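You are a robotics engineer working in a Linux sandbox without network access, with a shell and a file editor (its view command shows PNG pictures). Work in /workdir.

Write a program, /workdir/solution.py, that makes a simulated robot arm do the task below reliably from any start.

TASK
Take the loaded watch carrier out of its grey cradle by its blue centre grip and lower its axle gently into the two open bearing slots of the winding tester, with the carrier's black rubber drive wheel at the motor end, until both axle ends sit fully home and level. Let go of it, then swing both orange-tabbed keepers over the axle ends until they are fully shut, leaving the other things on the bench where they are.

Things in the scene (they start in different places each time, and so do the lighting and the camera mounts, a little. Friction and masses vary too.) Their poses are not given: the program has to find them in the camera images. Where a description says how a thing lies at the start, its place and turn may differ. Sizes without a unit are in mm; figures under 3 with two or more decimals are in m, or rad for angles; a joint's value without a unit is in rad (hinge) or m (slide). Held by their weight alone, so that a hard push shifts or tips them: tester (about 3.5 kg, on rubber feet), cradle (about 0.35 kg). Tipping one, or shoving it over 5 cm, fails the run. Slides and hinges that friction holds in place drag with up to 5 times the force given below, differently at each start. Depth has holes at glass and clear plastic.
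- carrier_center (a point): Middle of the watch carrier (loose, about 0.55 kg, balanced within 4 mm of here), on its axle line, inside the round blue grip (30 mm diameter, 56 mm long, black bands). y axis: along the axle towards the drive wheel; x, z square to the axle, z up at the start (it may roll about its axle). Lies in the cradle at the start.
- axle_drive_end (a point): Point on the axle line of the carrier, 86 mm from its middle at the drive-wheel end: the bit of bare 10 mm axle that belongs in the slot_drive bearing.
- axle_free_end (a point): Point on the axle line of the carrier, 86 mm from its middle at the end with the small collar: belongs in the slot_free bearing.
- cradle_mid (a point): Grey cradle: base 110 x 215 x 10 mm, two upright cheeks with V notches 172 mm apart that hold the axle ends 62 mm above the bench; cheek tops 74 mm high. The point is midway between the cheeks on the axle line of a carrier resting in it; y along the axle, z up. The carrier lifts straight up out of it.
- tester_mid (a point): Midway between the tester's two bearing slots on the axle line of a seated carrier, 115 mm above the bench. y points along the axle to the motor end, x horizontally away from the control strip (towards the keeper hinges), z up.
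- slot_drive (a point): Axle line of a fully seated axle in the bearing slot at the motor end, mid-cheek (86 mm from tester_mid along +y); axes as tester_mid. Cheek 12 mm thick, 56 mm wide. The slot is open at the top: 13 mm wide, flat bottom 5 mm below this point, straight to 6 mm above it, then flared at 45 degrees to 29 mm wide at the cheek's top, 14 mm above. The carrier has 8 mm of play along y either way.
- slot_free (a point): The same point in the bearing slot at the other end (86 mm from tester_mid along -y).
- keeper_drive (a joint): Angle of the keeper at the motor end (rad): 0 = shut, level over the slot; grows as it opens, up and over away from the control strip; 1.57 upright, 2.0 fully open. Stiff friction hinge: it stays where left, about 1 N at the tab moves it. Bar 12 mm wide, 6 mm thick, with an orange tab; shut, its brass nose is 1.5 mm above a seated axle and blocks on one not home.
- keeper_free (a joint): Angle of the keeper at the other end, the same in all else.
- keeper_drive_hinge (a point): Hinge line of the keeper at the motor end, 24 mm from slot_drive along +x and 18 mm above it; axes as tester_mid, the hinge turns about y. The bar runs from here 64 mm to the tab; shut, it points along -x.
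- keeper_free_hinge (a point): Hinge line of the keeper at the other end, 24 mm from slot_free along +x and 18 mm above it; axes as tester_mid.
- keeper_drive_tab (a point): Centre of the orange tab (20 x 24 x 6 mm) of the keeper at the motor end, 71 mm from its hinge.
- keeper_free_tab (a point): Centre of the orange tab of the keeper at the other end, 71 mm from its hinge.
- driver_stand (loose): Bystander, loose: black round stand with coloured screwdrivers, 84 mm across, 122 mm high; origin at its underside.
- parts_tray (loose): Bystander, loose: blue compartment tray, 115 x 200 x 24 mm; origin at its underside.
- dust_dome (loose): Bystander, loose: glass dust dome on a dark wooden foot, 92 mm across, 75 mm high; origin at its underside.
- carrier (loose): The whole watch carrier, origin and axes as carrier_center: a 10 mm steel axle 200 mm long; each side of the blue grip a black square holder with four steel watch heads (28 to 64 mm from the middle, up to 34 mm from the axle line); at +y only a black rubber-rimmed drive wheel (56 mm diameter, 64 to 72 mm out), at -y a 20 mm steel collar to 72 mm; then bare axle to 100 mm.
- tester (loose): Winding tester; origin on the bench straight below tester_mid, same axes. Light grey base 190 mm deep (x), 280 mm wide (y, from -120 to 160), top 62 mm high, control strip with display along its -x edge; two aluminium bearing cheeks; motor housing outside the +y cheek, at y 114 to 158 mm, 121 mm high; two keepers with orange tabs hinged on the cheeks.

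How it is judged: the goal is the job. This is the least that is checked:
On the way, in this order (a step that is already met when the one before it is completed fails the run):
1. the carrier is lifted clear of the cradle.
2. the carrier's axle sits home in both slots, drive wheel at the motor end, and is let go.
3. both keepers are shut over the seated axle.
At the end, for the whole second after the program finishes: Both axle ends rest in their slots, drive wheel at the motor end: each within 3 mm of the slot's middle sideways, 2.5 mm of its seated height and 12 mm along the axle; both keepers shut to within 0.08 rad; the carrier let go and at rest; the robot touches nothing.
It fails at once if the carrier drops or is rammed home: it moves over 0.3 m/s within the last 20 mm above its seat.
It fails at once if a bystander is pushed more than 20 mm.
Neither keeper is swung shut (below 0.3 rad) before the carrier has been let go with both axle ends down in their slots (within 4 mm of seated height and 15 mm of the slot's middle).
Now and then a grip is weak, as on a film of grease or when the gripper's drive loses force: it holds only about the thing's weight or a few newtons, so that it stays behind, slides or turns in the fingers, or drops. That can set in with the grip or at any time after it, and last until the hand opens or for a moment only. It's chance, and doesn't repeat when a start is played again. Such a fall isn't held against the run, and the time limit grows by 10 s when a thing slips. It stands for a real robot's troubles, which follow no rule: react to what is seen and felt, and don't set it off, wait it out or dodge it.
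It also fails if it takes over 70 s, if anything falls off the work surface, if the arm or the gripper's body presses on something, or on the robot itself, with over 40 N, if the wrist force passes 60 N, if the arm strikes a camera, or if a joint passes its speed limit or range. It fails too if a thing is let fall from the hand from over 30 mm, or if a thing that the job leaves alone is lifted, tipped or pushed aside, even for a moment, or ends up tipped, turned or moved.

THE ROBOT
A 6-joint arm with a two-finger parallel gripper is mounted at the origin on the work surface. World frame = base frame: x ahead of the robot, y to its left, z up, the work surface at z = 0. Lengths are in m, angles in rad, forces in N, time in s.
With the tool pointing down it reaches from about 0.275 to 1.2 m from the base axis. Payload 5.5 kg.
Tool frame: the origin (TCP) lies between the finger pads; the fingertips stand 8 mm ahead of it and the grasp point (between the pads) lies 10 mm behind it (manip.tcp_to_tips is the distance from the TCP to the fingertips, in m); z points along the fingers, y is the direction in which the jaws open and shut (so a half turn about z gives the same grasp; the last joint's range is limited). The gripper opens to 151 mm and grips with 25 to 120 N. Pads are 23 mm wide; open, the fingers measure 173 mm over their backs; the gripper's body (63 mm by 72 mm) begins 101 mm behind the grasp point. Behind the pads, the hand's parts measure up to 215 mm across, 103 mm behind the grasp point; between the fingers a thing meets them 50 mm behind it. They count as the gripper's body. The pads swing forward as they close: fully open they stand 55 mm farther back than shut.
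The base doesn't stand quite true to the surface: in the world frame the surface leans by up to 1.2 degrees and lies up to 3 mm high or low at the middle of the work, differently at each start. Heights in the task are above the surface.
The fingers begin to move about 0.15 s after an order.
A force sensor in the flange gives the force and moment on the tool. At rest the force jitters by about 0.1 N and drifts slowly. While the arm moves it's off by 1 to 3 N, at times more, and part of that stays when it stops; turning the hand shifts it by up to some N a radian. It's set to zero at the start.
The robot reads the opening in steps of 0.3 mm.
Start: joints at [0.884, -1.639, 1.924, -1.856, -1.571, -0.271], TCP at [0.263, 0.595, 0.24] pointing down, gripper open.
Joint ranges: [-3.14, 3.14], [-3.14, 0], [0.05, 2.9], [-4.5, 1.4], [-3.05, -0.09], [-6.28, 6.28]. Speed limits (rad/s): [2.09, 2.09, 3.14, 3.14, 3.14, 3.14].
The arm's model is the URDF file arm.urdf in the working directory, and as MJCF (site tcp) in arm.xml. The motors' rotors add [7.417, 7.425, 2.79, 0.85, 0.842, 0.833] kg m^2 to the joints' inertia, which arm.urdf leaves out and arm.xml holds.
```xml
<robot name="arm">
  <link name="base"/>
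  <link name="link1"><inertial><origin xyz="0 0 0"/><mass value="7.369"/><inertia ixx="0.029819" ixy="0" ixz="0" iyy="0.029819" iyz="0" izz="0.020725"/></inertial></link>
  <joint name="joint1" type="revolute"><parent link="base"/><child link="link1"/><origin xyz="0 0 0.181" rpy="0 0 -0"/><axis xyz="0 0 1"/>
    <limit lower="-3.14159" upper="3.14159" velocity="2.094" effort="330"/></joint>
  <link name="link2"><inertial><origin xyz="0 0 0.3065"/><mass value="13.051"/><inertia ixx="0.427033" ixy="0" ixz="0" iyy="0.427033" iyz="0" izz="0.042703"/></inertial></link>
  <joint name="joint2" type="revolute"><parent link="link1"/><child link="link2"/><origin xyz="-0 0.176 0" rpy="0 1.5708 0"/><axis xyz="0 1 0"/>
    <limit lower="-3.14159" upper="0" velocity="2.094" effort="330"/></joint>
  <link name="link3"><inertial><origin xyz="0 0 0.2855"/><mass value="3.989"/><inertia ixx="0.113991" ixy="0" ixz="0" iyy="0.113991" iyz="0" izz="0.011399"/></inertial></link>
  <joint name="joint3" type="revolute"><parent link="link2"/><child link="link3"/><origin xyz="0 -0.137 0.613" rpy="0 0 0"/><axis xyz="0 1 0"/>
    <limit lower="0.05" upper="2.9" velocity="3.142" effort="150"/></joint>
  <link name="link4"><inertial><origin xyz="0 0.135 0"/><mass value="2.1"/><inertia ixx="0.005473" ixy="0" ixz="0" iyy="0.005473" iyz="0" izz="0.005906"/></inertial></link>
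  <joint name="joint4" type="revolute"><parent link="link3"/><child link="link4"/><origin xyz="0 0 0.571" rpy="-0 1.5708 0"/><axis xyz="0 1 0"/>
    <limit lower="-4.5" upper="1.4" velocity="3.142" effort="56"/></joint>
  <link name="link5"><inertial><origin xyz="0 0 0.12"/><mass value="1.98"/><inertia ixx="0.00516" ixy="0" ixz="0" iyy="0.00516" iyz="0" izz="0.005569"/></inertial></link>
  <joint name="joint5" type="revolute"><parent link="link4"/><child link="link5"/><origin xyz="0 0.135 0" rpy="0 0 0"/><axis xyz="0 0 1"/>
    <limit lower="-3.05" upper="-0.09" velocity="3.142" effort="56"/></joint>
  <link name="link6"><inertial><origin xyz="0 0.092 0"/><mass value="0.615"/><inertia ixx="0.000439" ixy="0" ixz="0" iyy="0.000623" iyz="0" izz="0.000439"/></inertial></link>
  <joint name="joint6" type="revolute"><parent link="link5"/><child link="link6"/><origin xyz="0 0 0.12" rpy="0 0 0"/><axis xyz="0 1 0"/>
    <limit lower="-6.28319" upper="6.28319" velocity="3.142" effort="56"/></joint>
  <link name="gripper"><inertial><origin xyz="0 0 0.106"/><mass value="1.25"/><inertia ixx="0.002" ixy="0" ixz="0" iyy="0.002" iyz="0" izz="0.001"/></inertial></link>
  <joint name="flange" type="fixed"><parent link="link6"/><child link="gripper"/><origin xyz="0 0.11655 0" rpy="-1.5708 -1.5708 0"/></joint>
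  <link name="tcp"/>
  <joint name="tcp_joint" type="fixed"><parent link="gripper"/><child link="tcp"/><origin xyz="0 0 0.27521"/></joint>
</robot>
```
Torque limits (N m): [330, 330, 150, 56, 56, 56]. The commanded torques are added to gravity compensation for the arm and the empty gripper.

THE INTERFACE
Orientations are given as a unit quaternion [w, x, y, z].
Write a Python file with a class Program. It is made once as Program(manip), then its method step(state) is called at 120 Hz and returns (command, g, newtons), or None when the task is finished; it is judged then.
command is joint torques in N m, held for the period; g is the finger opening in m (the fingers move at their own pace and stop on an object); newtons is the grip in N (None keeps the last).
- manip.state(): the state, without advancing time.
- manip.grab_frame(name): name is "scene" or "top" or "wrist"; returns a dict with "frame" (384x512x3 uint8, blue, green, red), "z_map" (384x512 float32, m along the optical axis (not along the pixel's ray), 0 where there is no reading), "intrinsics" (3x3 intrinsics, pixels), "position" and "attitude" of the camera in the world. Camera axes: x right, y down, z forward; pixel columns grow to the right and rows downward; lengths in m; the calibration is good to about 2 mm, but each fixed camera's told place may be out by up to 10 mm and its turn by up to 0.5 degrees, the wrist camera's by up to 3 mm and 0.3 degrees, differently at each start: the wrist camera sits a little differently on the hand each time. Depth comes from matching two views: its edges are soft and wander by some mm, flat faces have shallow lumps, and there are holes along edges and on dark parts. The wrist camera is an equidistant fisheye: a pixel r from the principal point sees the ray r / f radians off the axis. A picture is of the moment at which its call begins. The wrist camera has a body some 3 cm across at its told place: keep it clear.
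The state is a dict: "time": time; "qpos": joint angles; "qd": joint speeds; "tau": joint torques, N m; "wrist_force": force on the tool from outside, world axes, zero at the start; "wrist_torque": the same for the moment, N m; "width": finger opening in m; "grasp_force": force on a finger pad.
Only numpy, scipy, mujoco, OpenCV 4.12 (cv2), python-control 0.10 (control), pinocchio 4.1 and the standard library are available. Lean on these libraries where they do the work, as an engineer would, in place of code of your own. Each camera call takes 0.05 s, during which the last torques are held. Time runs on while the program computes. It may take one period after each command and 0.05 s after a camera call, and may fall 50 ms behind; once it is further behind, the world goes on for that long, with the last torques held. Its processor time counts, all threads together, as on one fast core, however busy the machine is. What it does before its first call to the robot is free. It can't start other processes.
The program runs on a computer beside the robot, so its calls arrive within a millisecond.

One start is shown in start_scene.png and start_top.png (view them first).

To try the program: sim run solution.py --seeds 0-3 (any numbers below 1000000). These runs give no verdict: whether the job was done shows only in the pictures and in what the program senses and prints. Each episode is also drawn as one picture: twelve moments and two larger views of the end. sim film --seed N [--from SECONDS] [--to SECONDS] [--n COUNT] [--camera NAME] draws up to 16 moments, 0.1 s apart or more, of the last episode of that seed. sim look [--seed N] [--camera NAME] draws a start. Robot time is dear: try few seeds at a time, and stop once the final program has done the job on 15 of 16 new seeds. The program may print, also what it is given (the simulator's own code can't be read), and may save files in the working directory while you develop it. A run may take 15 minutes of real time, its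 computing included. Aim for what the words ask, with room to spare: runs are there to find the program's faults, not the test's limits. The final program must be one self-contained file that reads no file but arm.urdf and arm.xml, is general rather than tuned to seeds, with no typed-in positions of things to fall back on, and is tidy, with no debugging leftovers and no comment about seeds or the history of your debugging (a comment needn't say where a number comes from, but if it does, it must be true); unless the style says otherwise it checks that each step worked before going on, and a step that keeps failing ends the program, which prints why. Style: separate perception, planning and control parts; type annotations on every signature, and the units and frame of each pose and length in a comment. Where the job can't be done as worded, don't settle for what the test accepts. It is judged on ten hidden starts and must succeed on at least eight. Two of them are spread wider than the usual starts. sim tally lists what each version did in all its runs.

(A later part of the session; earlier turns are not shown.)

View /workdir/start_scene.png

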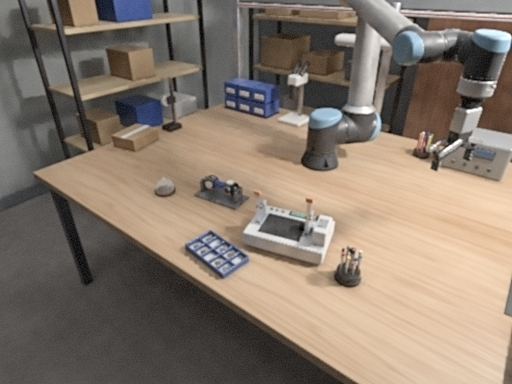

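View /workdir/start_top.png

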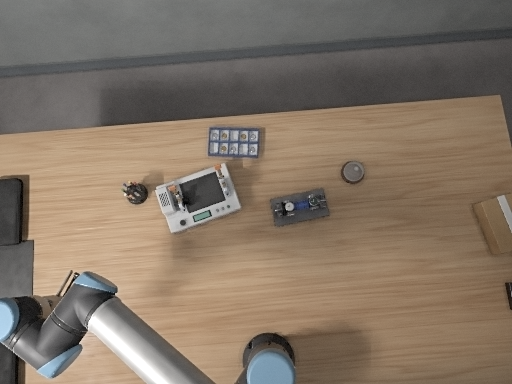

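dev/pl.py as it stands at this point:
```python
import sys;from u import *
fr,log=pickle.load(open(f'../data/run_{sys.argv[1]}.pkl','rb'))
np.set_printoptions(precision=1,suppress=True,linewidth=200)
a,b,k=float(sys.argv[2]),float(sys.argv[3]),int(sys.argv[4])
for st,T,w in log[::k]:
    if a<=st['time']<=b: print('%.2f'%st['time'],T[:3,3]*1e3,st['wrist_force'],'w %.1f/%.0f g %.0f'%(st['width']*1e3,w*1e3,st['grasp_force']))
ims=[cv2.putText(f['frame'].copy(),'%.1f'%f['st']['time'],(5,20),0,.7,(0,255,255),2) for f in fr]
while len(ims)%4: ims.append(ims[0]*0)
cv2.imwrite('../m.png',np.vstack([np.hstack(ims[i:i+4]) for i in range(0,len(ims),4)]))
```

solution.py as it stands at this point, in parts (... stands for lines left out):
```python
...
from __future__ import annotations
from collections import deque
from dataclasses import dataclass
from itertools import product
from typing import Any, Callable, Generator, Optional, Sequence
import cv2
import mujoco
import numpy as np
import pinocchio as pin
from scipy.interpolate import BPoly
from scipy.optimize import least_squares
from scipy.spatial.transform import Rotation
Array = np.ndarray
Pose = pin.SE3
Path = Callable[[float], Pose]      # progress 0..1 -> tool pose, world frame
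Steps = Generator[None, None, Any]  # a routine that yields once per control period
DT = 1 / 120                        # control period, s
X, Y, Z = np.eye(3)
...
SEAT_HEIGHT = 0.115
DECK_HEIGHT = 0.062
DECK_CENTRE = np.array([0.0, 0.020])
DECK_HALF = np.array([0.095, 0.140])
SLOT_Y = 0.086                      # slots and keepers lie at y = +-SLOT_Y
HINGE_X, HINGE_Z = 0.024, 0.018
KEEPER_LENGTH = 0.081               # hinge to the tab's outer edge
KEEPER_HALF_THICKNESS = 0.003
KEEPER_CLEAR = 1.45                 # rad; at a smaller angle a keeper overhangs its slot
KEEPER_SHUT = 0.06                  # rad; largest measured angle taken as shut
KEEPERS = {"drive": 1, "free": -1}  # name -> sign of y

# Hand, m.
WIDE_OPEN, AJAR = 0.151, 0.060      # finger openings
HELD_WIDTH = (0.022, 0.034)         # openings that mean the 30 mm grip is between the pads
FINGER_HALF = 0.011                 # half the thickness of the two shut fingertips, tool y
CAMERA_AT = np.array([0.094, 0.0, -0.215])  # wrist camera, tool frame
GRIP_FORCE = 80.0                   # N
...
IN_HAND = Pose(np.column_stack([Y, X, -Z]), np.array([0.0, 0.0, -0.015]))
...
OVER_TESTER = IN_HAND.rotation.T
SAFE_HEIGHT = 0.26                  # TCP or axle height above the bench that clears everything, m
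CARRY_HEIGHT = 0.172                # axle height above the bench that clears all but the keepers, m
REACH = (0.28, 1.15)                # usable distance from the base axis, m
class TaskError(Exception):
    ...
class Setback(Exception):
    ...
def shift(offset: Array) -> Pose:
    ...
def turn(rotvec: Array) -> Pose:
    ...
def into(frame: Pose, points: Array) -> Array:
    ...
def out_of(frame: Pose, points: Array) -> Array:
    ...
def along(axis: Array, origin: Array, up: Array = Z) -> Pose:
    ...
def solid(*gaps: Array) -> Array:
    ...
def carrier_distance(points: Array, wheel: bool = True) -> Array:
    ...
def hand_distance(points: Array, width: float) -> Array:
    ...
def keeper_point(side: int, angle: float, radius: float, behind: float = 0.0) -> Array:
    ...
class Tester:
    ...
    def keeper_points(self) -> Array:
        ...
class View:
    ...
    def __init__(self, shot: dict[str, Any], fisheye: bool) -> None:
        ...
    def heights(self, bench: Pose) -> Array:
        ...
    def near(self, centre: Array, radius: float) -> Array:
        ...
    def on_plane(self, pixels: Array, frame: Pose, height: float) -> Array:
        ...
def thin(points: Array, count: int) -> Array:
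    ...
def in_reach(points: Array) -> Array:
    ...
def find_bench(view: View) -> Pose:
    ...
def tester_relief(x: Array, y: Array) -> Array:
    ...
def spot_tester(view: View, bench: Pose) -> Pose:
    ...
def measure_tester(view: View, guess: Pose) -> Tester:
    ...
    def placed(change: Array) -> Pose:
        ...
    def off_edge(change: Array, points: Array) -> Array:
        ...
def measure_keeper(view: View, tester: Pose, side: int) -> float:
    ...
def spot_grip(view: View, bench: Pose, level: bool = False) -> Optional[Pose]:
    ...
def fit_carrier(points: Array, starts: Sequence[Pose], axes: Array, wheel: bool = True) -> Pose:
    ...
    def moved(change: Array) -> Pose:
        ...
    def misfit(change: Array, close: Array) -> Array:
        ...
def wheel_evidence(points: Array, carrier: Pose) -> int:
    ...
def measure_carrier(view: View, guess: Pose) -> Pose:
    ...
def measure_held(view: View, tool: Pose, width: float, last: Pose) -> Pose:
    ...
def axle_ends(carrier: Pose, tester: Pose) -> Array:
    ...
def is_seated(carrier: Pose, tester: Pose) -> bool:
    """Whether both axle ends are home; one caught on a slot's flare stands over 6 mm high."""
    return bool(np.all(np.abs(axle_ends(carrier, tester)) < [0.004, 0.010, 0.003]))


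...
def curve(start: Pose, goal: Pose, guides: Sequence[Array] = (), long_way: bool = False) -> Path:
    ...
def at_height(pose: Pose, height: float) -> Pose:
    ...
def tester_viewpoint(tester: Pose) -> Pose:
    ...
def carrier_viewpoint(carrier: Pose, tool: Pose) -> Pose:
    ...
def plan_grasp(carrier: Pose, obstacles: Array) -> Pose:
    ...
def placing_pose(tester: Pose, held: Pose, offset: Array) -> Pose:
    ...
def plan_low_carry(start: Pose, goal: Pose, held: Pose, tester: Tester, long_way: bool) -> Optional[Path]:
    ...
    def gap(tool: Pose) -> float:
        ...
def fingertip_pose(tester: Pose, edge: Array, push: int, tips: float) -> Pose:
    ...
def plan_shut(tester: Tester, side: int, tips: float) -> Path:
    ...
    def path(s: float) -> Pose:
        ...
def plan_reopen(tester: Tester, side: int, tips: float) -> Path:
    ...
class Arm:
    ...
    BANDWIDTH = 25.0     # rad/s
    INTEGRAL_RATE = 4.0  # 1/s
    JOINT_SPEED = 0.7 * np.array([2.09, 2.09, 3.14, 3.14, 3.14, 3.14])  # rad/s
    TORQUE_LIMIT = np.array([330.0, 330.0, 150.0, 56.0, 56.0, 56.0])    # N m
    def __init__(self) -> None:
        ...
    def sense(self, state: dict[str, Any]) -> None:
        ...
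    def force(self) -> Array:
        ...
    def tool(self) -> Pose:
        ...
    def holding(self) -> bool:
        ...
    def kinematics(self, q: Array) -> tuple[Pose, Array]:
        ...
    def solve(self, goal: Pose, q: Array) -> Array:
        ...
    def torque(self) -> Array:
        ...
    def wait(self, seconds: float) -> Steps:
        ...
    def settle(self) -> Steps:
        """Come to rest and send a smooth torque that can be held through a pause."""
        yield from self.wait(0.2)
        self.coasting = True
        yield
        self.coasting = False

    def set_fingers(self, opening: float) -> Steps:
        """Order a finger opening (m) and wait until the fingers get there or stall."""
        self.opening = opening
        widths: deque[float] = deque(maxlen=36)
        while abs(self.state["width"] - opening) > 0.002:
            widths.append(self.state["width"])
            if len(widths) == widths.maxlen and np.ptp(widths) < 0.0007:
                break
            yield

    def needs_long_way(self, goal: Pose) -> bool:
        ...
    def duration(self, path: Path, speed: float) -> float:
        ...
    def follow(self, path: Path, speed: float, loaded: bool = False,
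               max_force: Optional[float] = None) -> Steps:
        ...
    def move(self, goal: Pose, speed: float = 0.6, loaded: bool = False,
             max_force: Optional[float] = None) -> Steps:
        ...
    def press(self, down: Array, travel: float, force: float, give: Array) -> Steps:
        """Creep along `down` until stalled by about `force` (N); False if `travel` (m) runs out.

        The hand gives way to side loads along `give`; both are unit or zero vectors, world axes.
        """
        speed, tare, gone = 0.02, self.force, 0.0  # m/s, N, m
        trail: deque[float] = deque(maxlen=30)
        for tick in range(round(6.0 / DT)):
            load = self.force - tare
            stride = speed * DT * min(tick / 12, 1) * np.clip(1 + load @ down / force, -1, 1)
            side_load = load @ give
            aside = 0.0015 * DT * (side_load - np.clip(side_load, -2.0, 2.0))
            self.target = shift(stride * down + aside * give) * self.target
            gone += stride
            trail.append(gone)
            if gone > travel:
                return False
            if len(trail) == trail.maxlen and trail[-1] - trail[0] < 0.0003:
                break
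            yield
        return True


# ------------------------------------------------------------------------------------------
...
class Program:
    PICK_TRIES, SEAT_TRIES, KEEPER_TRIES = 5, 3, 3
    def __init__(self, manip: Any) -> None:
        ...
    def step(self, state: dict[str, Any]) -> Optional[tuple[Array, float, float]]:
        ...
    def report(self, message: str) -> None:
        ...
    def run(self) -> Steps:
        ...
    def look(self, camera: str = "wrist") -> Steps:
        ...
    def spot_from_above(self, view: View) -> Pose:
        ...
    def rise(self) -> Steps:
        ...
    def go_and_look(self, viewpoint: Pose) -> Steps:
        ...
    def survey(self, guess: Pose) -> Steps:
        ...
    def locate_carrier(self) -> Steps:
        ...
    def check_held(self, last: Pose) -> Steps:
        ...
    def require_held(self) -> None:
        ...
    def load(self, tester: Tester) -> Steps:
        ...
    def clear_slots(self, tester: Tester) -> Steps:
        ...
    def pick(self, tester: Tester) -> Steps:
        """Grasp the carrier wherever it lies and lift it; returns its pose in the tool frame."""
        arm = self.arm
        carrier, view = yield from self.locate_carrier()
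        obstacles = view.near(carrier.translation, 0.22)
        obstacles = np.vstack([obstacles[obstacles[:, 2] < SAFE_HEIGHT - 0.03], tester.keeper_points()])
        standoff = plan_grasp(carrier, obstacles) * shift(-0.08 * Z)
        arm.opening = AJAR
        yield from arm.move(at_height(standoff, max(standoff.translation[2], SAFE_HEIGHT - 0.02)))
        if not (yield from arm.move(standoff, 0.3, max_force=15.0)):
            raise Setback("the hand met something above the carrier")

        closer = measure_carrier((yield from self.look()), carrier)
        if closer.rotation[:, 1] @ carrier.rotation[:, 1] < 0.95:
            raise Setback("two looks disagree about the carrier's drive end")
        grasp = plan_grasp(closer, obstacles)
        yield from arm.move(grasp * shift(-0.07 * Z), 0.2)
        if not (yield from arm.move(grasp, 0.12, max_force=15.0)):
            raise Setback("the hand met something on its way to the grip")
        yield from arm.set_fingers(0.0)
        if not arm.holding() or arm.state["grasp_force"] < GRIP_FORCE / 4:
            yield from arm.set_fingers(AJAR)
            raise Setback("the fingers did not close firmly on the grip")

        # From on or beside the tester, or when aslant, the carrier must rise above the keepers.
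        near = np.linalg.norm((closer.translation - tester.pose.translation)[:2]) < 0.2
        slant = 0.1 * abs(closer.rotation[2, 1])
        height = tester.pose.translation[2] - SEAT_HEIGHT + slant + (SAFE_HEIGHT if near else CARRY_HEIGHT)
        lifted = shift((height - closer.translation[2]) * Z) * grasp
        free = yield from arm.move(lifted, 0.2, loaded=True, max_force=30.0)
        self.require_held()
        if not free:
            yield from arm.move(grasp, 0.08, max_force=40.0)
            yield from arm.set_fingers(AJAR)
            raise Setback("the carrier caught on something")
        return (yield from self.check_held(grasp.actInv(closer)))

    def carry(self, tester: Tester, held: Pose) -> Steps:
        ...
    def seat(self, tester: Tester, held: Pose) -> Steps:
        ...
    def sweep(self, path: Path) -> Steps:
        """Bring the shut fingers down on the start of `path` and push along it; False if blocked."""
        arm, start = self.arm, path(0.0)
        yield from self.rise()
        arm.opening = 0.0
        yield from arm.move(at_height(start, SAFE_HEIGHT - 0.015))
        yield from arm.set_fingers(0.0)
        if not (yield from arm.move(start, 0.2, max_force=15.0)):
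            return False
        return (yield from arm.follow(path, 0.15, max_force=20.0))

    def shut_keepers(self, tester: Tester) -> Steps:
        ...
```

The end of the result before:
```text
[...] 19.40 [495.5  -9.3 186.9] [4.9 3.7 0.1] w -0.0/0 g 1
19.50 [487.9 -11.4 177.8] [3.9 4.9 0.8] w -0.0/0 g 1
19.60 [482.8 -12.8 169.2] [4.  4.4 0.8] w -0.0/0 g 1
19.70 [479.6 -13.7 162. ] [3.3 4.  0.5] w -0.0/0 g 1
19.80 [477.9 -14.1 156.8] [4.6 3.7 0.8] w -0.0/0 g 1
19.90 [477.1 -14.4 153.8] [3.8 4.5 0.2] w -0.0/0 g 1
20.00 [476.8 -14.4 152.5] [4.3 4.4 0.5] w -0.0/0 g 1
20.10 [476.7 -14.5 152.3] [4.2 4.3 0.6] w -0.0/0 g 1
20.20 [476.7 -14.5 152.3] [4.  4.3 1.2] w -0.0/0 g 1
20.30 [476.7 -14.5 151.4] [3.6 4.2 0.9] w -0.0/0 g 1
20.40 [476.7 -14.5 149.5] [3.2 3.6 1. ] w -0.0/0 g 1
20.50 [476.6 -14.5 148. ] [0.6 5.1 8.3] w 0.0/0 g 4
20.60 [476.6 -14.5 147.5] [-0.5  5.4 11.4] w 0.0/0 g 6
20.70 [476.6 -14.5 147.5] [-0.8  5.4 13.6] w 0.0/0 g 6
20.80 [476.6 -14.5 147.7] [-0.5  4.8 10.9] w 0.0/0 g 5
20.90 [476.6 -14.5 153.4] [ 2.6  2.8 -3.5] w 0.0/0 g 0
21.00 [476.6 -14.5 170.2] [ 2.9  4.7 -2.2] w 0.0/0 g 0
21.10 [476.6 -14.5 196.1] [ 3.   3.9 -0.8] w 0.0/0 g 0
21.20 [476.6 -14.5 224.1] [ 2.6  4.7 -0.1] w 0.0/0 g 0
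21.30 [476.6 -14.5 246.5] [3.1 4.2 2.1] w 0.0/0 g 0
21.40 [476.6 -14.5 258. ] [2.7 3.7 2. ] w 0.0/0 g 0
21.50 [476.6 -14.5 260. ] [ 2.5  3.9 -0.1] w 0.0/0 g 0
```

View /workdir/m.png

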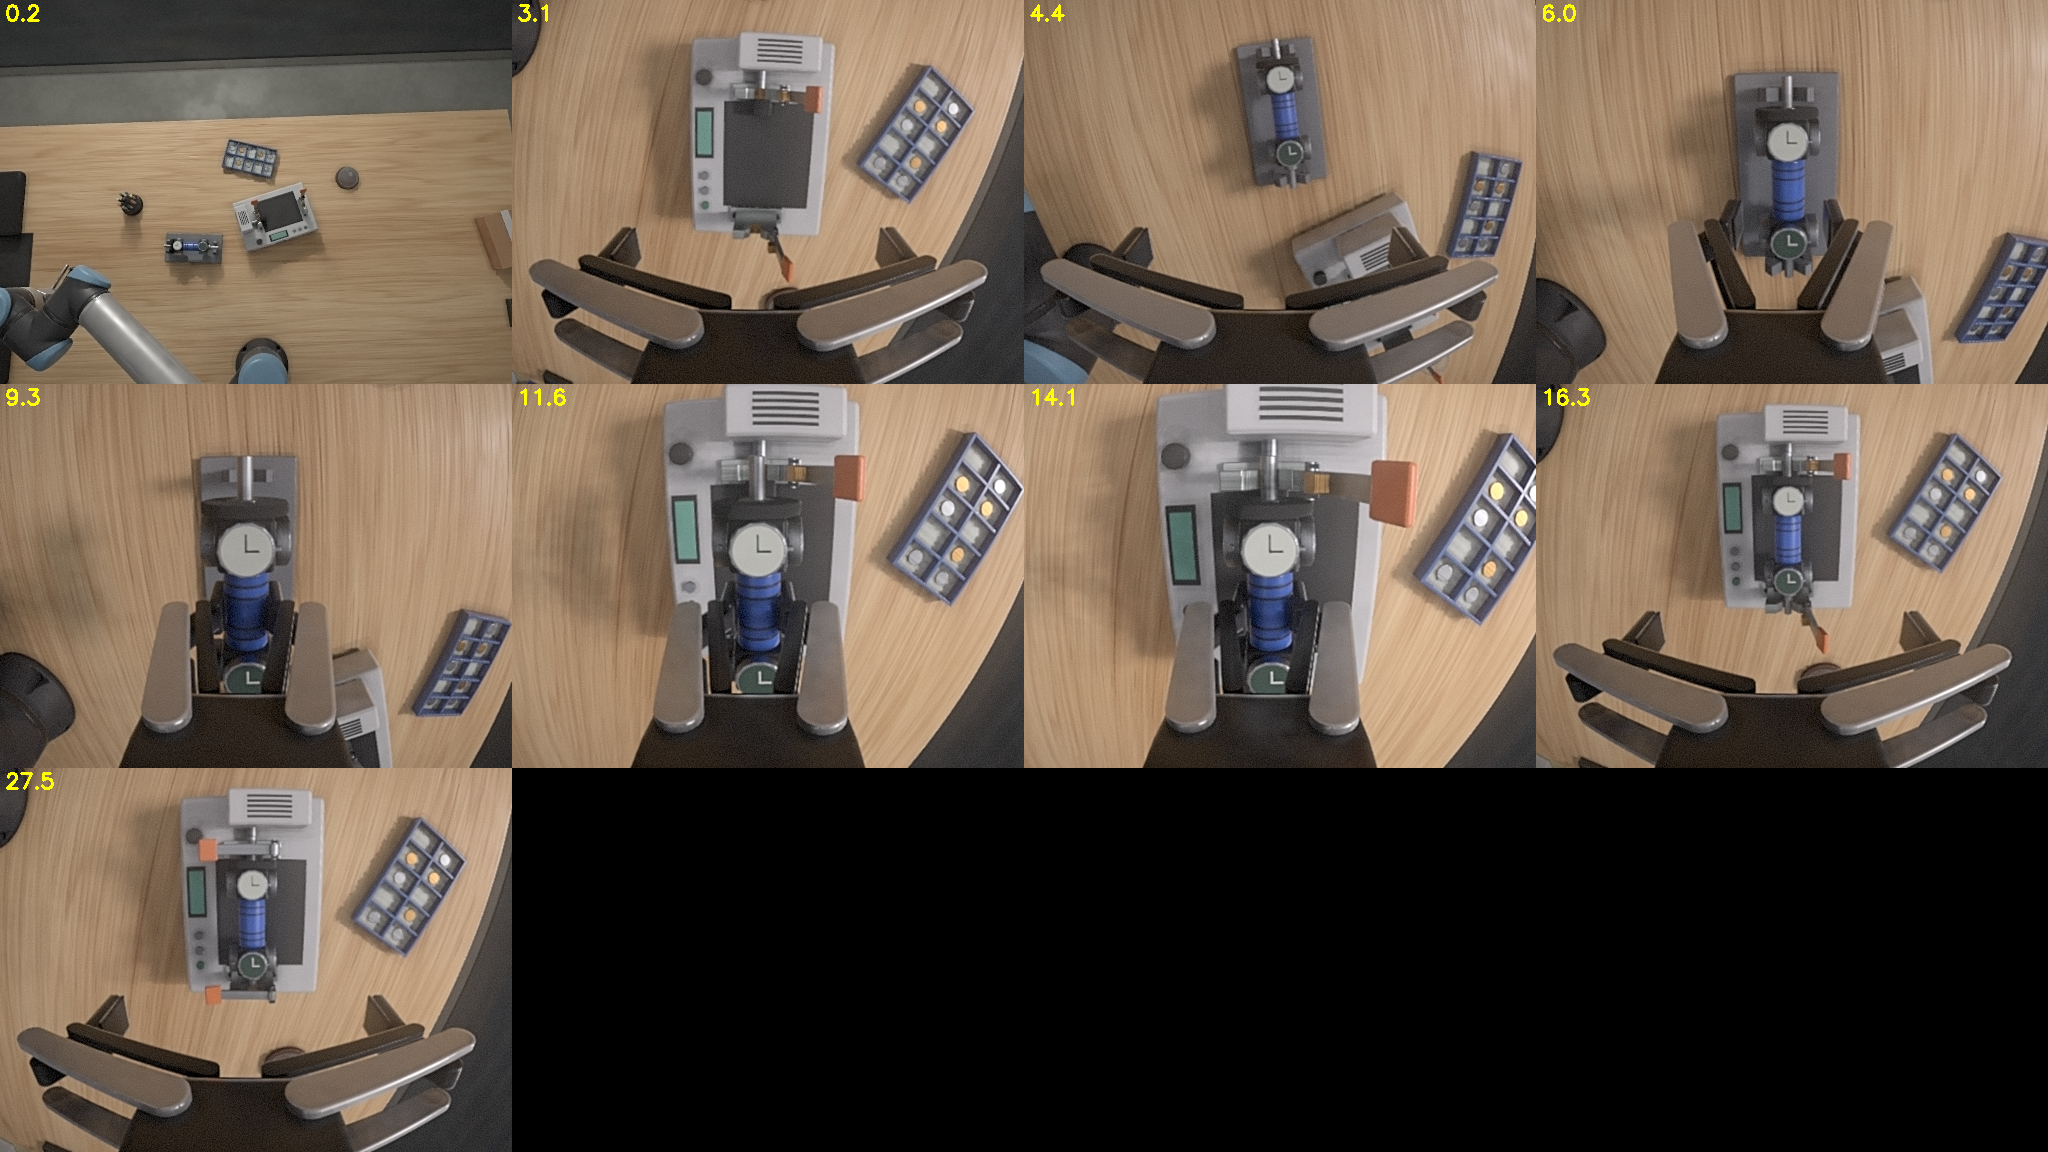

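```bash
cd /workdir; python - <<'E'
s=open('solution.py').read()
s=s.replace('''    def set_fingers(self''','''    def relax(self) -> None:
        """Accept the present pose as the target, so that a contact force stops building up."""
        self.q, self.qd = np.array(self.state["qpos"]), np.zeros(6)
        self.target = self.tool

    def set_fingers(self''')
s=s.replace('''                break
            yield
        return True
''','''                break
            yield
        self.relax()
        return True
''')
s=s.replace('''        yield from arm.set_fingers(0.0)
        if not arm.holding() or''','''        yield from arm.set_fingers(0.0)
        arm.relax()
        if not arm.holding() or''')
s=s.replace("loaded=True, max_force=30.0","loaded=True, max_force=35.0")
s=s.replace("KEEPER_SHUT = 0.06 ","KEEPER_SHUT = 0.07 ").replace("[0.004, 0.010, 0.003]","[0.004, 0.010, 0.0035]")
open('solution.py','w').write(s)
E
cat solution.py dev/hook.py > dev/logged.py; sim run dev/logged.py --seeds 2-9
```

```text
seed 2: ran (29.49 s, 0.24 s of it while the program computed)
  peaks (forces smoothed over 0.04 s; joint_speed as a share of its limit): {'wrist_N': 15.34, 'joint_speed': 0.55}
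  printed:
      2.5 s  measure_tester [540.4 148.2 117.7] yaw 75.8 el 0.8 keepers 1.893 1.796
      3.8 s  measure_carrier [ 618.5 -129.9   60.3] yaw 72.2 el 0.6 wheel 98/0
      5.4 s  measure_carrier [ 617.8 -130.2   59.8] yaw 72.0 el 0.8 wheel 401/0
      8.9 s  measure_held [ 0.   0.1 -7.4] yaw -0.0 el 0.1 Fz -6.4 grip 88 w 25.0
      8.9 s  plan_low_carry True
     11.5 s  measure_held [-0.   0.2 -7.5] yaw 0.0 el 0.2 Fz -5.8 grip 88 w 25.0
     14.0 s  press True moved [  0.9   0.3 -21.3] F [-1.2  0.3 13.3]
     14.2 s  measure_held [ 0.1  0.2 -7.5] yaw -0.0 el 0.3 Fz 3.1 grip 89 w 25.0
     14.2 s  is_seated True [ 0.8  0.3 -1.4  0.8  0.3 -1.2]
     16.4 s  measure_tester [540.5 147.9 117.6] yaw 75.8 el 0.8 keepers 1.891 1.793
     16.4 s  measure_carrier [541.2 147.9 117.2] yaw 76.3 el 0.7 wheel 202/0
     16.4 s  is_seated True [ 0.   0.2 -0.6  1.4  0.2 -0.4]
     16.4 s  the carrier is seated
     21.0 s  press True moved [-0.2  0.3 -8.9] F [-9.1  0.7 12.7]
     25.9 s  press True moved [-0.1  0.2 -9. ] F [-9.2  1.7 12.6]
     28.0 s  measure_tester [540.4 147.8 117.7] yaw 75.8 el 0.8 keepers 0.015 0.019
     28.0 s  measure_carrier [541.  147.8 117.1] yaw 75.8 el 0.8 wheel 187/0
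     28.0 s  is_seated True [ 0.6  0.1 -0.6  0.6  0.1 -0.6]
     28.0 s  done: the carrier is seated and both keepers are shut
    log 6429
seed 3: ran (30.01 s, 0.26 s of it while the program computed)
  peaks (forces smoothed over 0.04 s; joint_speed as a share of its limit): {'wrist_N': 14.97, 'joint_speed': 0.64}
  printed:
      3.4 s  measure_tester [ 571.5 -151.1  111.1] yaw 93.1 el 0.2 keepers 1.868 1.922
      4.7 s  measure_carrier [550.6 222.6  59.5] yaw 75.8 el 0.4 wheel 112/0
      6.3 s  measure_carrier [551.  221.4  60. ] yaw 76.7 el 0.3 wheel 381/0
      9.7 s  measure_held [ 0.4 -0.5 -9.6] yaw -0.0 el 0.6 Fz -6.6 grip 88 w 25.3
      9.7 s  plan_low_carry True
     12.1 s  measure_held [ 0.3 -0.5 -9.6] yaw -0.0 el 0.7 Fz -6.5 grip 88 w 25.3
     14.4 s  press True moved [  1.   -0.3 -19.3] F [-0.9  0.8 12.9]
     14.7 s  measure_held [ 0.5 -0.6 -9.6] yaw -0.0 el 0.7 Fz 2.4 grip 89 w 25.3
     14.7 s  is_seated True [ 0.6 -0.2  0.6  0.6 -0.2  0.9]
     16.9 s  measure_tester [ 571.5 -150.2  111.1] yaw 93.2 el 0.2 keepers 1.871 1.915
     16.9 s  measure_carrier [ 571.6 -151.3  111.3] yaw 93.7 el 0.1 wheel 218/0
     16.9 s  is_seated True [-0.8 -1.1 -0.   0.7 -1.1  0.3]
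     16.9 s  the carrier is seated
     21.4 s  press True moved [-0.1 -0.1 -7.1] F [-7.8  1.3 12.6]
     26.4 s  press True moved [-0.1 -0.2 -7.7] F [-7.7  2.1 12.2]
     28.6 s  measure_tester [ 571.7 -150.5  111.1] yaw 93.1 el 0.2 keepers 0.028 0.028
     28.6 s  measure_carrier [ 571.8 -151.6  111.3] yaw 93.4 el 0.1 wheel 234/0
     28.6 s  is_seated True [-0.5 -1.1  0.2  0.7 -1.1  0.2]
     28.6 s  done: the carrier is seated and both keepers are shut
    log 6430
seed 4: ran (29.07 s, 0.26 s of it while the program computed)
  peaks (forces smoothed over 0.04 s; joint_speed as a share of its limit): {'wrist_N': 14.15, 'joint_speed': 0.56}
  printed:
      2.0 s  measure_tester [491.8 290.9 114. ] yaw 76.1 el -0.5 keepers 1.942 2.007
      3.6 s  measure_carrier [560.7 -82.8  61.2] yaw 77.3 el -0.5 wheel 141/0
      5.3 s  measure_carrier [561.1 -83.5  62. ] yaw 77.0 el -0.4 wheel 447/0
      8.7 s  measure_held [  0.2  -0.7 -14.8] yaw -0.0 el 0.2 Fz -6.7 grip 81 w 26.8
      8.7 s  plan_low_carry True
     11.4 s  measure_held [ -0.   -0.5 -14.8] yaw -0.0 el 0.2 Fz -6.5 grip 81 w 26.8
     13.8 s  press True moved [  0.4   0.  -18.7] F [-1.3 -0.4 12.8]
     14.0 s  measure_held [  0.1  -0.6 -14.7] yaw -0.0 el 0.3 Fz 2.1 grip 82 w 26.8
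     14.0 s  is_seated True [0.5 0.4 1.2 0.5 0.4 1.3]
     16.2 s  measure_tester [491.7 290.3 114. ] yaw 76.0 el -0.5 keepers 1.947 2.008
     16.2 s  measure_carrier [492.2 291.1 114.4] yaw 76.5 el -0.5 wheel 173/0
     16.2 s  is_seated True [-0.5  0.9  0.4  1.   0.9  0.5]
     16.2 s  the carrier is seated
     20.6 s  press True moved [ 0.1  0.2 -2.7] F [-3.9 -1.4 12.9]
     25.5 s  press True moved [ 0.1  0.  -3.2] F [-4.7 -0.3 12.6]
     27.6 s  measure_tester [491.7 290.  114. ] yaw 76.1 el -0.5 keepers 0.036 0.034
     27.6 s  measure_carrier [491.9 290.7 114.4] yaw 76.5 el -0.6 wheel 199/0
     27.6 s  is_seated True [-0.6  0.7  0.3  0.8  0.7  0.6]
     27.6 s  done: the carrier is seated and both keepers are shut
    log 6428
seed 5: ran (31.57 s, 0.32 s of it while the program computed)
  peaks (forces smoothed over 0.04 s; joint_speed as a share of its limit): {'wrist_N': 17.48, 'joint_speed': 0.7}
  printed:
      4.1 s  measure_tester [ 450.  -274.7  107.7] yaw 82.6 el 1.0 keepers 2.006 1.981
      5.6 s  measure_carrier [468.5 164.   61.7] yaw 72.0 el 0.9 wheel 170/0
      7.3 s  measure_carrier [468.6 163.2  61.8] yaw 72.0 el 0.9 wheel 440/0
     10.6 s  measure_held [  0.5   0.3 -14.3] yaw 0.0 el 0.1 Fz -7.0 grip 81 w 26.5
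     10.6 s  plan_low_carry True
     13.3 s  measure_held [  0.5   0.2 -14.2] yaw 0.0 el -0.0 Fz -6.5 grip 81 w 26.5
     15.7 s  press True moved [  0.5  -0.2 -20.2] F [-0.9  1.3 13.5]
     15.9 s  measure_held [  0.3   0.4 -14.3] yaw 0.0 el 0.0 Fz 3.0 grip 82 w 26.5
     15.9 s  is_seated True [ 0.8 -0.8 -0.2  0.8 -0.8  0.1]
     18.2 s  measure_tester [ 450.2 -274.8  107.8] yaw 82.7 el 1.0 keepers 2.003 1.979
     18.2 s  measure_carrier [ 450.2 -275.4  107.7] yaw 82.6 el 0.9 wheel 178/0
     18.2 s  is_seated True [ 0.2 -0.6 -0.2 -0.2 -0.6  0. ]
     18.2 s  the carrier is seated
     22.9 s  press True moved [-0.1 -0.1 -6. ] F [-6.3  3.1 12.6]
     27.9 s  press True moved [-0.2 -0.2 -6. ] F [-5.5  3.2 12.9]
     30.0 s  measure_tester [ 450.3 -274.4  107.7] yaw 82.7 el 0.9 keepers 0.025 0.023
     30.0 s  measure_carrier [ 450.2 -275.8  107.7] yaw 82.7 el 0.8 wheel 206/0
     30.0 s  is_seated True [ 0.1 -1.5 -0.3 -0.  -1.5  0.1]
     30.0 s  done: the carrier is seated and both keepers are shut
    log 6432
seed 6: ran (29.86 s, 0.3 s of it while the program computed)
  peaks (forces smoothed over 0.04 s; joint_speed as a share of its limit): {'wrist_N': 15.96, 'joint_speed': 0.56}
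  printed:
      2.3 s  measure_tester [513.1 186.  122.6] yaw 85.8 el 0.0 keepers 2.015 1.950
      4.0 s  measure_carrier [ 505.9 -200.3   67.5] yaw 83.1 el -0.0 wheel 117/1
      5.7 s  measure_carrier [ 506.6 -199.9   67.4] yaw 83.4 el -0.1 wheel 347/0
      9.1 s  measure_held [ -0.    0.2 -14.2] yaw 0.0 el 0.0 Fz -6.5 grip 81 w 26.2
      9.1 s  plan_low_carry True
     11.5 s  measure_held [ -0.1   0.2 -14.2] yaw -0.0 el 0.1 Fz -6.2 grip 81 w 26.2
     13.9 s  press True moved [  0.4   0.  -20.8] F [-0.5 -0.1 13. ]
     14.1 s  measure_held [ -0.2   0.1 -14.3] yaw -0.0 el 0.3 Fz 2.6 grip 83 w 26.2
     14.1 s  is_seated True [ 0.7  0.  -0.8  0.7  0.  -0.4]
     16.4 s  measure_tester [513.4 186.  122.6] yaw 86.0 el 0.0 keepers 2.011 1.943
     16.4 s  measure_carrier [513.2 185.1 122.2] yaw 85.6 el -0.0 wheel 200/0
     16.4 s  is_seated True [ 0.4 -1.  -0.4 -0.8 -1.  -0.4]
     16.4 s  the carrier is seated
     21.2 s  press True moved [  0.    0.1 -10.6] F [-4.3 -1.6 12.7]
     26.3 s  press True moved [ -0.1  -0.2 -11.1] F [-5.9 -2.2 12.7]
     28.4 s  measure_tester [513.5 186.5 122.6] yaw 85.9 el 0.0 keepers 0.026 0.021
     28.4 s  measure_carrier [513.1 185.4 122.2] yaw 86.1 el -0.1 wheel 199/0
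     28.4 s  is_seated True [-0.4 -1.1 -0.7 -0.1 -1.1 -0.2]
     28.4 s  done: the carrier is seated and both keepers are shut
    log 8021
seed 7: ran (29.47 s, 0.2 s of it while the program computed)
  peaks (forces smoothed over 0.04 s; joint_speed as a share of its limit): {'wrist_N': 17.92, 'joint_speed': 0.68}
  printed:
      3.6 s  measure_tester [ 552.1 -235.3  111.3] yaw 80.8 el 0.8 keepers 1.802 1.828
      4.8 s  measure_carrier [465.1  88.8  62.2] yaw 103.6 el 0.7 wheel 131/0
      6.4 s  measure_carrier [465.7  88.   63. ] yaw 103.4 el 0.6 wheel 400/0
      9.7 s  measure_held [  0.4  -1.3 -14.4] yaw -0.0 el 0.1 Fz -6.6 grip 81 w 26.5
      9.7 s  plan_low_carry True
     11.8 s  measure_held [  0.6  -1.3 -14.4] yaw -0.0 el 0.1 Fz -6.7 grip 81 w 26.5
     14.1 s  press True moved [  0.7  -0.2 -19.3] F [-1.   0.4 12.8]
     14.3 s  measure_held [  0.5  -1.3 -14.4] yaw 0.0 el 0.1 Fz 2.0 grip 82 w 26.5
     14.3 s  is_seated True [ 0.7 -0.4  0.7  0.7 -0.4  1. ]
     16.6 s  measure_tester [ 552.  -236.3  111.3] yaw 80.8 el 0.8 keepers 1.805 1.821
     16.6 s  measure_carrier [ 552.6 -236.7  111.5] yaw 81.1 el 0.5 wheel 229/0
     16.6 s  is_seated True [ 0.2 -0.3 -0.1  1.  -0.3  0.7]
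     16.6 s  the carrier is seated
     21.0 s  press True moved [-0.  -0.  -6.2] F [-6.1  2.7 12.8]
     25.9 s  press True moved [-0.2 -0.1 -7. ] F [-6.6  3.3 12.6]
     28.0 s  measure_tester [ 552.1 -235.6  111.3] yaw 80.9 el 0.8 keepers 0.034 0.029
     28.0 s  measure_carrier [ 552.2 -236.7  111.5] yaw 80.9 el 0.7 wheel 202/0
     28.0 s  is_seated True [ 0.3 -1.   0.1  0.2 -1.   0.3]
     28.0 s  done: the carrier is seated and both keepers are shut
    log 8209
seed 8: ran (29.37 s, 0.24 s of it while the program computed)
  peaks (forces smoothed over 0.04 s; joint_speed as a share of its limit): {'wrist_N': 16.56, 'joint_speed': 0.63}
  printed:
      2.3 s  measure_tester [477.4 204.6 114.6] yaw 100.0 el -0.1 keepers 1.708 1.947
      4.1 s  measure_carrier [ 453.8 -234.4   62.3] yaw 84.7 el -0.3 wheel 99/0
      5.8 s  measure_carrier [ 453.4 -235.2   62.8] yaw 85.0 el -0.3 wheel 393/1
      9.2 s  measure_held [  0.2  -1.4 -14.5] yaw 0.0 el -0.0 Fz -5.5 grip 81 w 26.5
      9.2 s  plan_low_carry True
     11.8 s  measure_held [  0.3  -1.5 -14.5] yaw 0.0 el 0.0 Fz -5.6 grip 81 w 26.5
     14.2 s  press True moved [  0.6   0.  -19.2] F [-1.9  0.4 13.1]
     14.4 s  measure_held [  0.1  -1.5 -14.5] yaw 0.0 el 0.0 Fz 4.2 grip 82 w 26.5
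     14.4 s  is_seated True [ 0.7 -0.3  0.8  0.7 -0.3  0.9]
     16.6 s  measure_tester [477.5 205.1 114.5] yaw 100.0 el -0.1 keepers 1.705 1.946
     16.6 s  measure_carrier [478.9 204.7 114.9] yaw 99.9 el -0.1 wheel 226/0
     16.6 s  is_seated True [ 1.5 -0.7  0.4  1.2 -0.7  0.4]
     16.6 s  the carrier is seated
     20.9 s  press True moved [-0.1  0.  -6.1] F [-6.9 -1.4 12.7]
     25.8 s  press True moved [-0.1 -0.2 -6.4] F [-7.9 -0.6 12.8]
     27.9 s  measure_tester [477.6 204.7 114.5] yaw 99.9 el -0.1 keepers 0.033 0.028
     27.9 s  measure_carrier [478.5 204.4 115. ] yaw 100.0 el -0.2 wheel 232/0
     27.9 s  is_seated True [ 0.8 -0.5  0.3  1.  -0.5  0.5]
     27.9 s  done: the carrier is seated and both keepers are shut
    log 8218
seed 9: ran (37.78 s, 0.25 s of it while the program computed)
  peaks (forces smoothed over 0.04 s; joint_speed as a share of its limit): {'wrist_N': 14.88, 'joint_speed': 0.7}
  printed:
      3.8 s  measure_tester [ 461.5 -262.1  118.4] yaw 99.4 el -0.1 keepers 1.954 2.021
      5.3 s  measure_carrier [568.7 168.9  60.7] yaw 107.1 el -0.0 wheel 99/0
      7.0 s  measure_carrier [569.  167.8  60.8] yaw 106.7 el -0.1 wheel 379/0
      9.7 s  setback: the fingers did not close firmly on the grip
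     11.7 s  measure_carrier [569.2 168.6  60.7] yaw 106.9 el 0.0 wheel 129/0
     13.4 s  measure_carrier [570.  168.1  60.8] yaw 106.5 el -0.1 wheel 370/0
     16.8 s  measure_held [ -0.    0.8 -14.5] yaw 0.0 el 0.0 Fz -6.3 grip 81 w 26.5
     16.8 s  plan_low_carry True
     19.8 s  measure_held [  0.    0.9 -14.4] yaw 0.0 el -0.0 Fz -5.9 grip 81 w 26.5
     22.1 s  press True moved [  0.2  -0.6 -19.8] F [-0.9  2.5 12.7]
     22.3 s  measure_held [ -0.    0.8 -14.4] yaw 0.0 el -0.1 Fz 3.6 grip 83 w 26.5
     22.3 s  is_seated True [ 0.3 -0.7  0.3  0.3 -0.7  0.4]
     24.6 s  measure_tester [ 462.  -261.6  118.3] yaw 99.7 el -0.1 keepers 1.955 2.000
     24.6 s  measure_carrier [ 461.2 -262.1  118.4] yaw 99.8 el -0.1 wheel 204/0
     24.6 s  is_seated True [-1.  -0.3 -0.  -0.7 -0.3  0. ]
     24.6 s  the carrier is seated
     29.1 s  press True moved [-0.4 -0.4 -7.8] F [-7.5  1.4 12.6]
     34.2 s  press True moved [-0.1 -0.3 -7.4] F [-3.9  3.5 12.6]
     36.3 s  measure_tester [ 462.1 -262.5  118.3] yaw 99.8 el -0.1 keepers 0.028 0.029
     36.3 s  measure_carrier [ 461.4 -262.2  118.4] yaw 99.5 el -0.1 wheel 222/0
     36.3 s  is_seated True [-0.1  0.4  0.1 -1.1  0.4  0.1]
     36.3 s  done: the carrier is seated and both keepers are shut
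    log 8389
seed 2 drawn, picture: /workdir/pics/film_16_2.png
seed 3 drawn, picture: /workdir/pics/film_16_3.png
seed 4 drawn, picture: /workdir/pics/film_16_4.png
seed 5 drawn, picture: /workdir/pics/film_16_5.png
seed 6 drawn, picture: /workdir/pics/film_16_6.png
seed 7 drawn, picture: /workdir/pics/film_16_7.png
seed 8 drawn, picture: /workdir/pics/film_16_8.png
seed 9 drawn, picture: /workdir/pics/film_16_9.png
8 run
```

```bash
cd /workdir/dev; python pl.py 6429 6.9 8.4 4; echo; python pl.py 6430 7.9 9.2 5; echo;  python pl.py 8389 8.4 10 4
```

```text
6.92 [ 617.9 -130.    44.8] [0.5 0.1 0.4] w 59.9/60 g 0
6.95 [ 617.9 -130.    44.8] [ 0.4 -0.2  0.3] w 59.9/0 g 0
6.98 [ 617.9 -130.    44.8] [0.5 0.1 0.2] w 59.9/0 g 0
7.02 [ 617.9 -130.    44.8] [ 0.6 -0.1  0.7] w 59.9/0 g 0
7.05 [ 617.9 -130.    44.8] [ 0.3 -0.2  0.3] w 59.9/0 g 0
7.08 [ 617.9 -130.    44.8] [0.1 0.6 0.6] w 59.9/0 g 0
7.12 [ 617.9 -130.    44.8] [0.3 0.2 0.2] w 57.5/0 g 0
7.15 [ 617.9 -130.    44.8] [0.3 0.6 0.3] w 52.4/0 g 0
7.18 [ 617.9 -130.    44.8] [0.1 0.1 0.5] w 47.1/0 g 0
7.22 [ 617.9 -130.    44.8] [0.3 0.4 0.4] w 41.7/0 g 0
7.25 [ 617.9 -130.    44.8] [ 0.   0.  -0.1] w 36.4/0 g 0
7.28 [ 617.9 -130.    44.8] [-0.2  0.2  0.2] w 31.0/0 g 0
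7.32 [ 617.9 -130.    44.8] [-7.9  3.4 21.4] w 27.1/0 g 67
7.35 [ 617.9 -130.    44.8] [-2.2  1.8  8.3] w 26.5/0 g 80
7.38 [ 617.9 -130.    44.8] [-2.4  1.7  9.9] w 26.5/0 g 81
7.42 [ 617.9 -130.    44.8] [-3.1  2.2 11.9] w 26.5/0 g 81
7.45 [ 617.9 -130.    44.8] [-3.3  1.7 12.2] w 26.5/0 g 81
7.48 [ 617.9 -130.    44.8] [-3.9  2.8 13. ] w 26.5/0 g 81
7.52 [ 617.9 -130.    44.8] [-3.7  2.  13.4] w 26.5/0 g 81
7.55 [ 617.9 -130.    44.8] [-2.3  1.1 10.4] w 26.5/0 g 81
7.58 [ 617.9 -130.    44.8] [-2.3  1.3 11.3] w 26.5/0 g 82
7.62 [ 618.2 -130.3   45.2] [-3.   1.4 11.2] w 26.5/0 g 82
7.65 [ 618.2 -130.3   45.3] [ 0.3 -0.5 -1.1] w 27.1/0 g 66
7.68 [ 618.2 -130.3   45.7] [ 1.1 -0.6 -3.7] w 27.7/0 g 51
7.72 [ 618.2 -130.2   46.4] [ 1.8 -0.3 -4.7] w 27.7/0 g 49
7.75 [ 618.2 -130.2   47.7] [ 1.4 -0.1 -5.1] w 27.7/0 g 47
7.78 [ 618.2 -130.2   49.5] [ 0.3 -0.1 -4.9] w 27.7/0 g 45
7.82 [ 618.2 -130.2   51.9] [ 0.9 -0.4 -4.6] w 27.7/0 g 42
7.85 [ 618.2 -130.2   54.9] [-0.5 -0.1 -7.9] w 25.0/0 g 88
7.88 [ 618.2 -130.2   58.6] [-0.7 -0.8 -8. ] w 25.0/0 g 88
7.92 [ 618.1 -130.2   62.9] [-0.1  0.1 -7.5] w 25.0/0 g 88
7.95 [ 618.1 -130.2   67.7] [-0.8 -0.2 -7.7] w 25.0/0 g 88
7.98 [ 618.1 -130.2   73. ] [ 0.1  0.6 -6.7] w 25.0/0 g 88
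8.02 [ 618.1 -130.2   78.8] [ 0.3 -0.2 -6.3] w 25.0/0 g 88
8.05 [ 618.1 -130.2   84.9] [ 0.3  0.4 -6.3] w 25.0/0 g 88
8.08 [ 618.1 -130.2   91.3] [-0.2  0.4 -5.9] w 25.0/0 g 88
8.12 [ 618.  -130.2   97.9] [ 0.6  0.7 -5.5] w 25.0/0 g 88
8.15 [ 618.  -130.1  104.5] [ 0.7 -0.9 -5.8] w 25.0/0 g 88
8.18 [ 618.  -130.1  111.2] [ 0.4 -0.9 -5.5] w 25.0/0 g 88
8.22 [ 618.  -130.1  117.7] [-0.5 -0.1 -6. ] w 25.0/0 g 88
8.25 [ 618.  -130.1  124. ] [ 0.   0.5 -5.4] w 25.0/0 g 88
8.28 [ 618.  -130.1  130. ] [-0.3 -0.4 -5.6] w 25.0/0 g 88
8.32 [ 617.9 -130.1  135.6] [ 0.4 -0.1 -5. ] w 25.0/0 g 88
8.35 [ 617.9 -130.1  140.7] [ 0.4  0.2 -5. ] w 25.0/0 g 88
8.38 [ 617.9 -130.1  145.3] [ 0.3  0.2 -4.5] w 25.0/0 g 88

7.92 [551.  221.4  45. ] [-0.4 -0.2 -0. ] w 59.9/0 g 0
7.97 [551.  221.4  45. ] [-0.2  0.5 -0. ] w 59.9/0 g 0
8.01 [551.  221.4  45. ] [-0.5  0.3 -0.3] w 58.4/0 g 0
8.05 [551.  221.4  45. ] [-0.1  0.1 -0.3] w 52.4/0 g 0
8.09 [551.  221.4  45. ] [-0.1 -0.1 -0.1] w 45.6/0 g 0
8.13 [551.  221.4  45. ] [-0.3  0.2 -0.4] w 39.0/0 g 0
8.18 [551.  221.4  45. ] [-0.3  0.1 -0.5] w 32.5/0 g 0
8.22 [551.  221.4  45. ] [-9.7 -1.6 20.4] w 27.1/0 g 67
8.26 [551.  221.4  45. ] [-1.8 -0.9  6.3] w 26.5/0 g 80
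8.30 [551.  221.4  45. ] [-2.2  0.   8.2] w 26.5/0 g 80
8.34 [551.  221.4  45. ] [-2.4 -1.   9.3] w 26.5/0 g 81
8.38 [551.  221.4  45. ] [-3.4 -1.1 11.9] w 26.5/0 g 81
8.43 [551.  221.4  45. ] [-2.9 -0.8 11.9] w 26.5/0 g 81
8.47 [551.  221.4  45. ] [-2.8 -0.9 12.8] w 26.5/0 g 81
8.51 [551.5 221.4  45.6] [-3.5 -1.  13.5] w 26.5/0 g 81
8.55 [551.5 221.4  45.7] [-0.9 -0.4  4.5] w 26.5/0 g 80
8.59 [551.5 221.4  46.2] [ 1.9  0.  -6.1] w 26.2/0 g 81
8.63 [551.5 221.4  47.5] [-0.3  0.3 -8.7] w 26.2/0 g 81
8.68 [551.5 221.4  49.7] [-0.3  0.3 -8.4] w 26.2/0 g 81
8.72 [551.5 221.4  52.9] [-0.9  0.5 -9.1] w 26.2/0 g 81
8.76 [551.5 221.4  57.1] [-0.6  0.3 -9. ] w 26.2/0 g 81
8.80 [551.4 221.4  62.3] [-0.7  0.5 -8.3] w 26.2/0 g 81
8.84 [551.4 221.4  68.4] [-1.1  0.4 -8.2] w 26.2/0 g 81
8.88 [551.4 221.4  75.3] [-0.2 -0.7 -8. ] w 26.2/0 g 81
8.93 [551.3 221.4  82.9] [ 0.2 -0.5 -7.6] w 26.2/0 g 81
8.97 [551.3 221.4  90.8] [ 0.6 -0.1 -8. ] w 26.2/0 g 81
9.01 [551.3 221.4  99.1] [ 0.2 -0.2 -4.9] w 26.2/0 g 81
9.05 [551.2 221.4 107.3] [-0.1  1.  -6.9] w 26.2/0 g 72
9.09 [551.2 221.4 115.3] [-0.3  0.4 -6.4] w 25.3/0 g 88
9.13 [551.1 221.4 122.9] [-0.  -0.3 -6.7] w 25.3/0 g 88
9.18 [551.1 221.4 130. ] [-0.2 -0.2 -5.4] w 25.3/0 g 88

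8.42 [569.  167.8  45.8] [-0.7  2.7 -0.6] w 59.9/60 g 0
8.45 [569.  167.8  45.8] [-0.5  2.6 -0.3] w 59.9/0 g 0
8.48 [569.  167.8  45.8] [-0.5  2.3 -0.2] w 59.9/0 g 0
8.52 [569.  167.8  45.8] [-0.9  2.8 -0.3] w 59.9/0 g 0
8.55 [569.  167.8  45.8] [-0.5  2.3 -0. ] w 59.9/0 g 0
8.58 [569.  167.8  45.8] [-0.9  2.8 -0.8] w 59.9/0 g 0
8.62 [569.  167.8  45.8] [-0.6  3.  -0.3] w 57.5/0 g 0
8.65 [569.  167.8  45.8] [-1.1  3.  -0.3] w 52.4/0 g 0
8.68 [569.  167.8  45.8] [-0.8  2.8 -0.4] w 47.1/0 g 0
8.72 [569.  167.8  45.8] [-0.6  2.6 -0.3] w 41.7/0 g 0
8.75 [569.  167.8  45.8] [-0.6  2.6 -0.5] w 36.4/0 g 0
8.78 [569.  167.8  45.8] [-0.4  2.7  0.8] w 31.0/0 g 1
8.82 [569.  167.8  45.8] [-10.5   3.   22.2] w 27.1/0 g 68
8.85 [569.  167.8  45.8] [-3.4  2.5  6.5] w 26.5/0 g 80
8.88 [569.  167.8  45.8] [-4.2  3.1  9.2] w 26.5/0 g 80
8.92 [569.  167.8  45.8] [-5.   2.3 11.9] w 26.5/0 g 81
8.95 [569.  167.8  45.8] [-5.   2.5 11. ] w 26.5/0 g 81
8.98 [569.  167.8  45.8] [-4.   2.3  9.9] w 26.5/0 g 81
9.02 [569.  167.8  45.8] [-5.3  2.2 11.2] w 26.5/0 g 81
9.05 [569.  167.8  45.8] [-1.2  2.  -0.9] w 27.1/0 g 64
9.08 [569.  167.8  45.8] [0.3 2.6 0.8] w 28.9/0 g 21
9.12 [569.  167.8  45.8] [-0.7  2.5  2. ] w 29.2/0 g 16
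9.15 [569.  167.8  45.8] [-0.4  2.4  1.2] w 29.2/0 g 15
9.18 [569.  167.8  45.8] [-0.1  2.8  1.3] w 29.2/0 g 14
9.22 [569.  167.8  45.8] [-0.5  2.5  0.7] w 29.2/0 g 14
9.25 [569.  167.8  45.8] [0.5 2.3 0.3] w 29.2/0 g 14
9.28 [569.  167.8  45.8] [ 0.7  2.3 -0.1] w 29.2/0 g 14
9.32 [569.  167.8  45.8] [ 0.6  2.7 -0.6] w 29.2/0 g 14
9.35 [569.  167.8  45.8] [ 0.8  3.1 -1.2] w 29.2/0 g 14
9.38 [569.  167.8  45.5] [ 0.4  2.4 -0.2] w 29.2/60 g 14
9.42 [569.  167.8  45.5] [-0.4  2.9  1.3] w 29.2/60 g 14
9.45 [569.  167.8  45.5] [-0.6  2.8  1. ] w 29.2/60 g 14
9.48 [569.  167.8  45.5] [0.1 2.4 1.6] w 29.2/60 g 14
9.52 [569.  167.8  45.5] [-0.2  2.4  1.5] w 29.2/60 g 14
9.55 [569.  167.8  45.5] [-0.2  2.6 -0.3] w 33.1/60 g 0
9.58 [569.  167.8  45.5] [-0.7  2.4 -0. ] w 38.1/60 g 0
9.62 [569.  167.8  45.5] [-0.5  2.9  0.1] w 43.5/60 g 0
9.65 [569.  167.8  45.5] [-0.5  2.8 -0.5] w 48.9/60 g 0
9.68 [569.  167.8  45.5] [-0.9  2.5  0.2] w 54.2/60 g 0
9.72 [569.  167.8  45.5] [-0.7  2.7  0. ] w 59.0/60 g 0
9.75 [569.  167.8  45.7] [-0.6  2.5 -0.7] w 59.9/60 g 0
9.78 [569.  167.8  46.5] [-0.8  2.6 -1.1] w 59.9/60 g 0
9.82 [569.  167.8  48.2] [-0.6  2.2 -2.1] w 59.9/60 g 0
9.85 [569.  167.8  50.9] [ 0.2  2.2 -2.4] w 59.9/60 g 0
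9.88 [569.  167.8  54.9] [ 0.1  1.8 -2.3] w 59.9/60 g 0
9.92 [569.  167.8  60.1] [-0.2  2.6 -2.7] w 59.9/60 g 0
9.95 [569.  167.8  66.7] [ 0.4  2.  -3.2] w 59.9/60 g 0
9.98 [569.  167.8  74.6] [-0.3  3.1 -2.8] w 59.9/60 g 0
```

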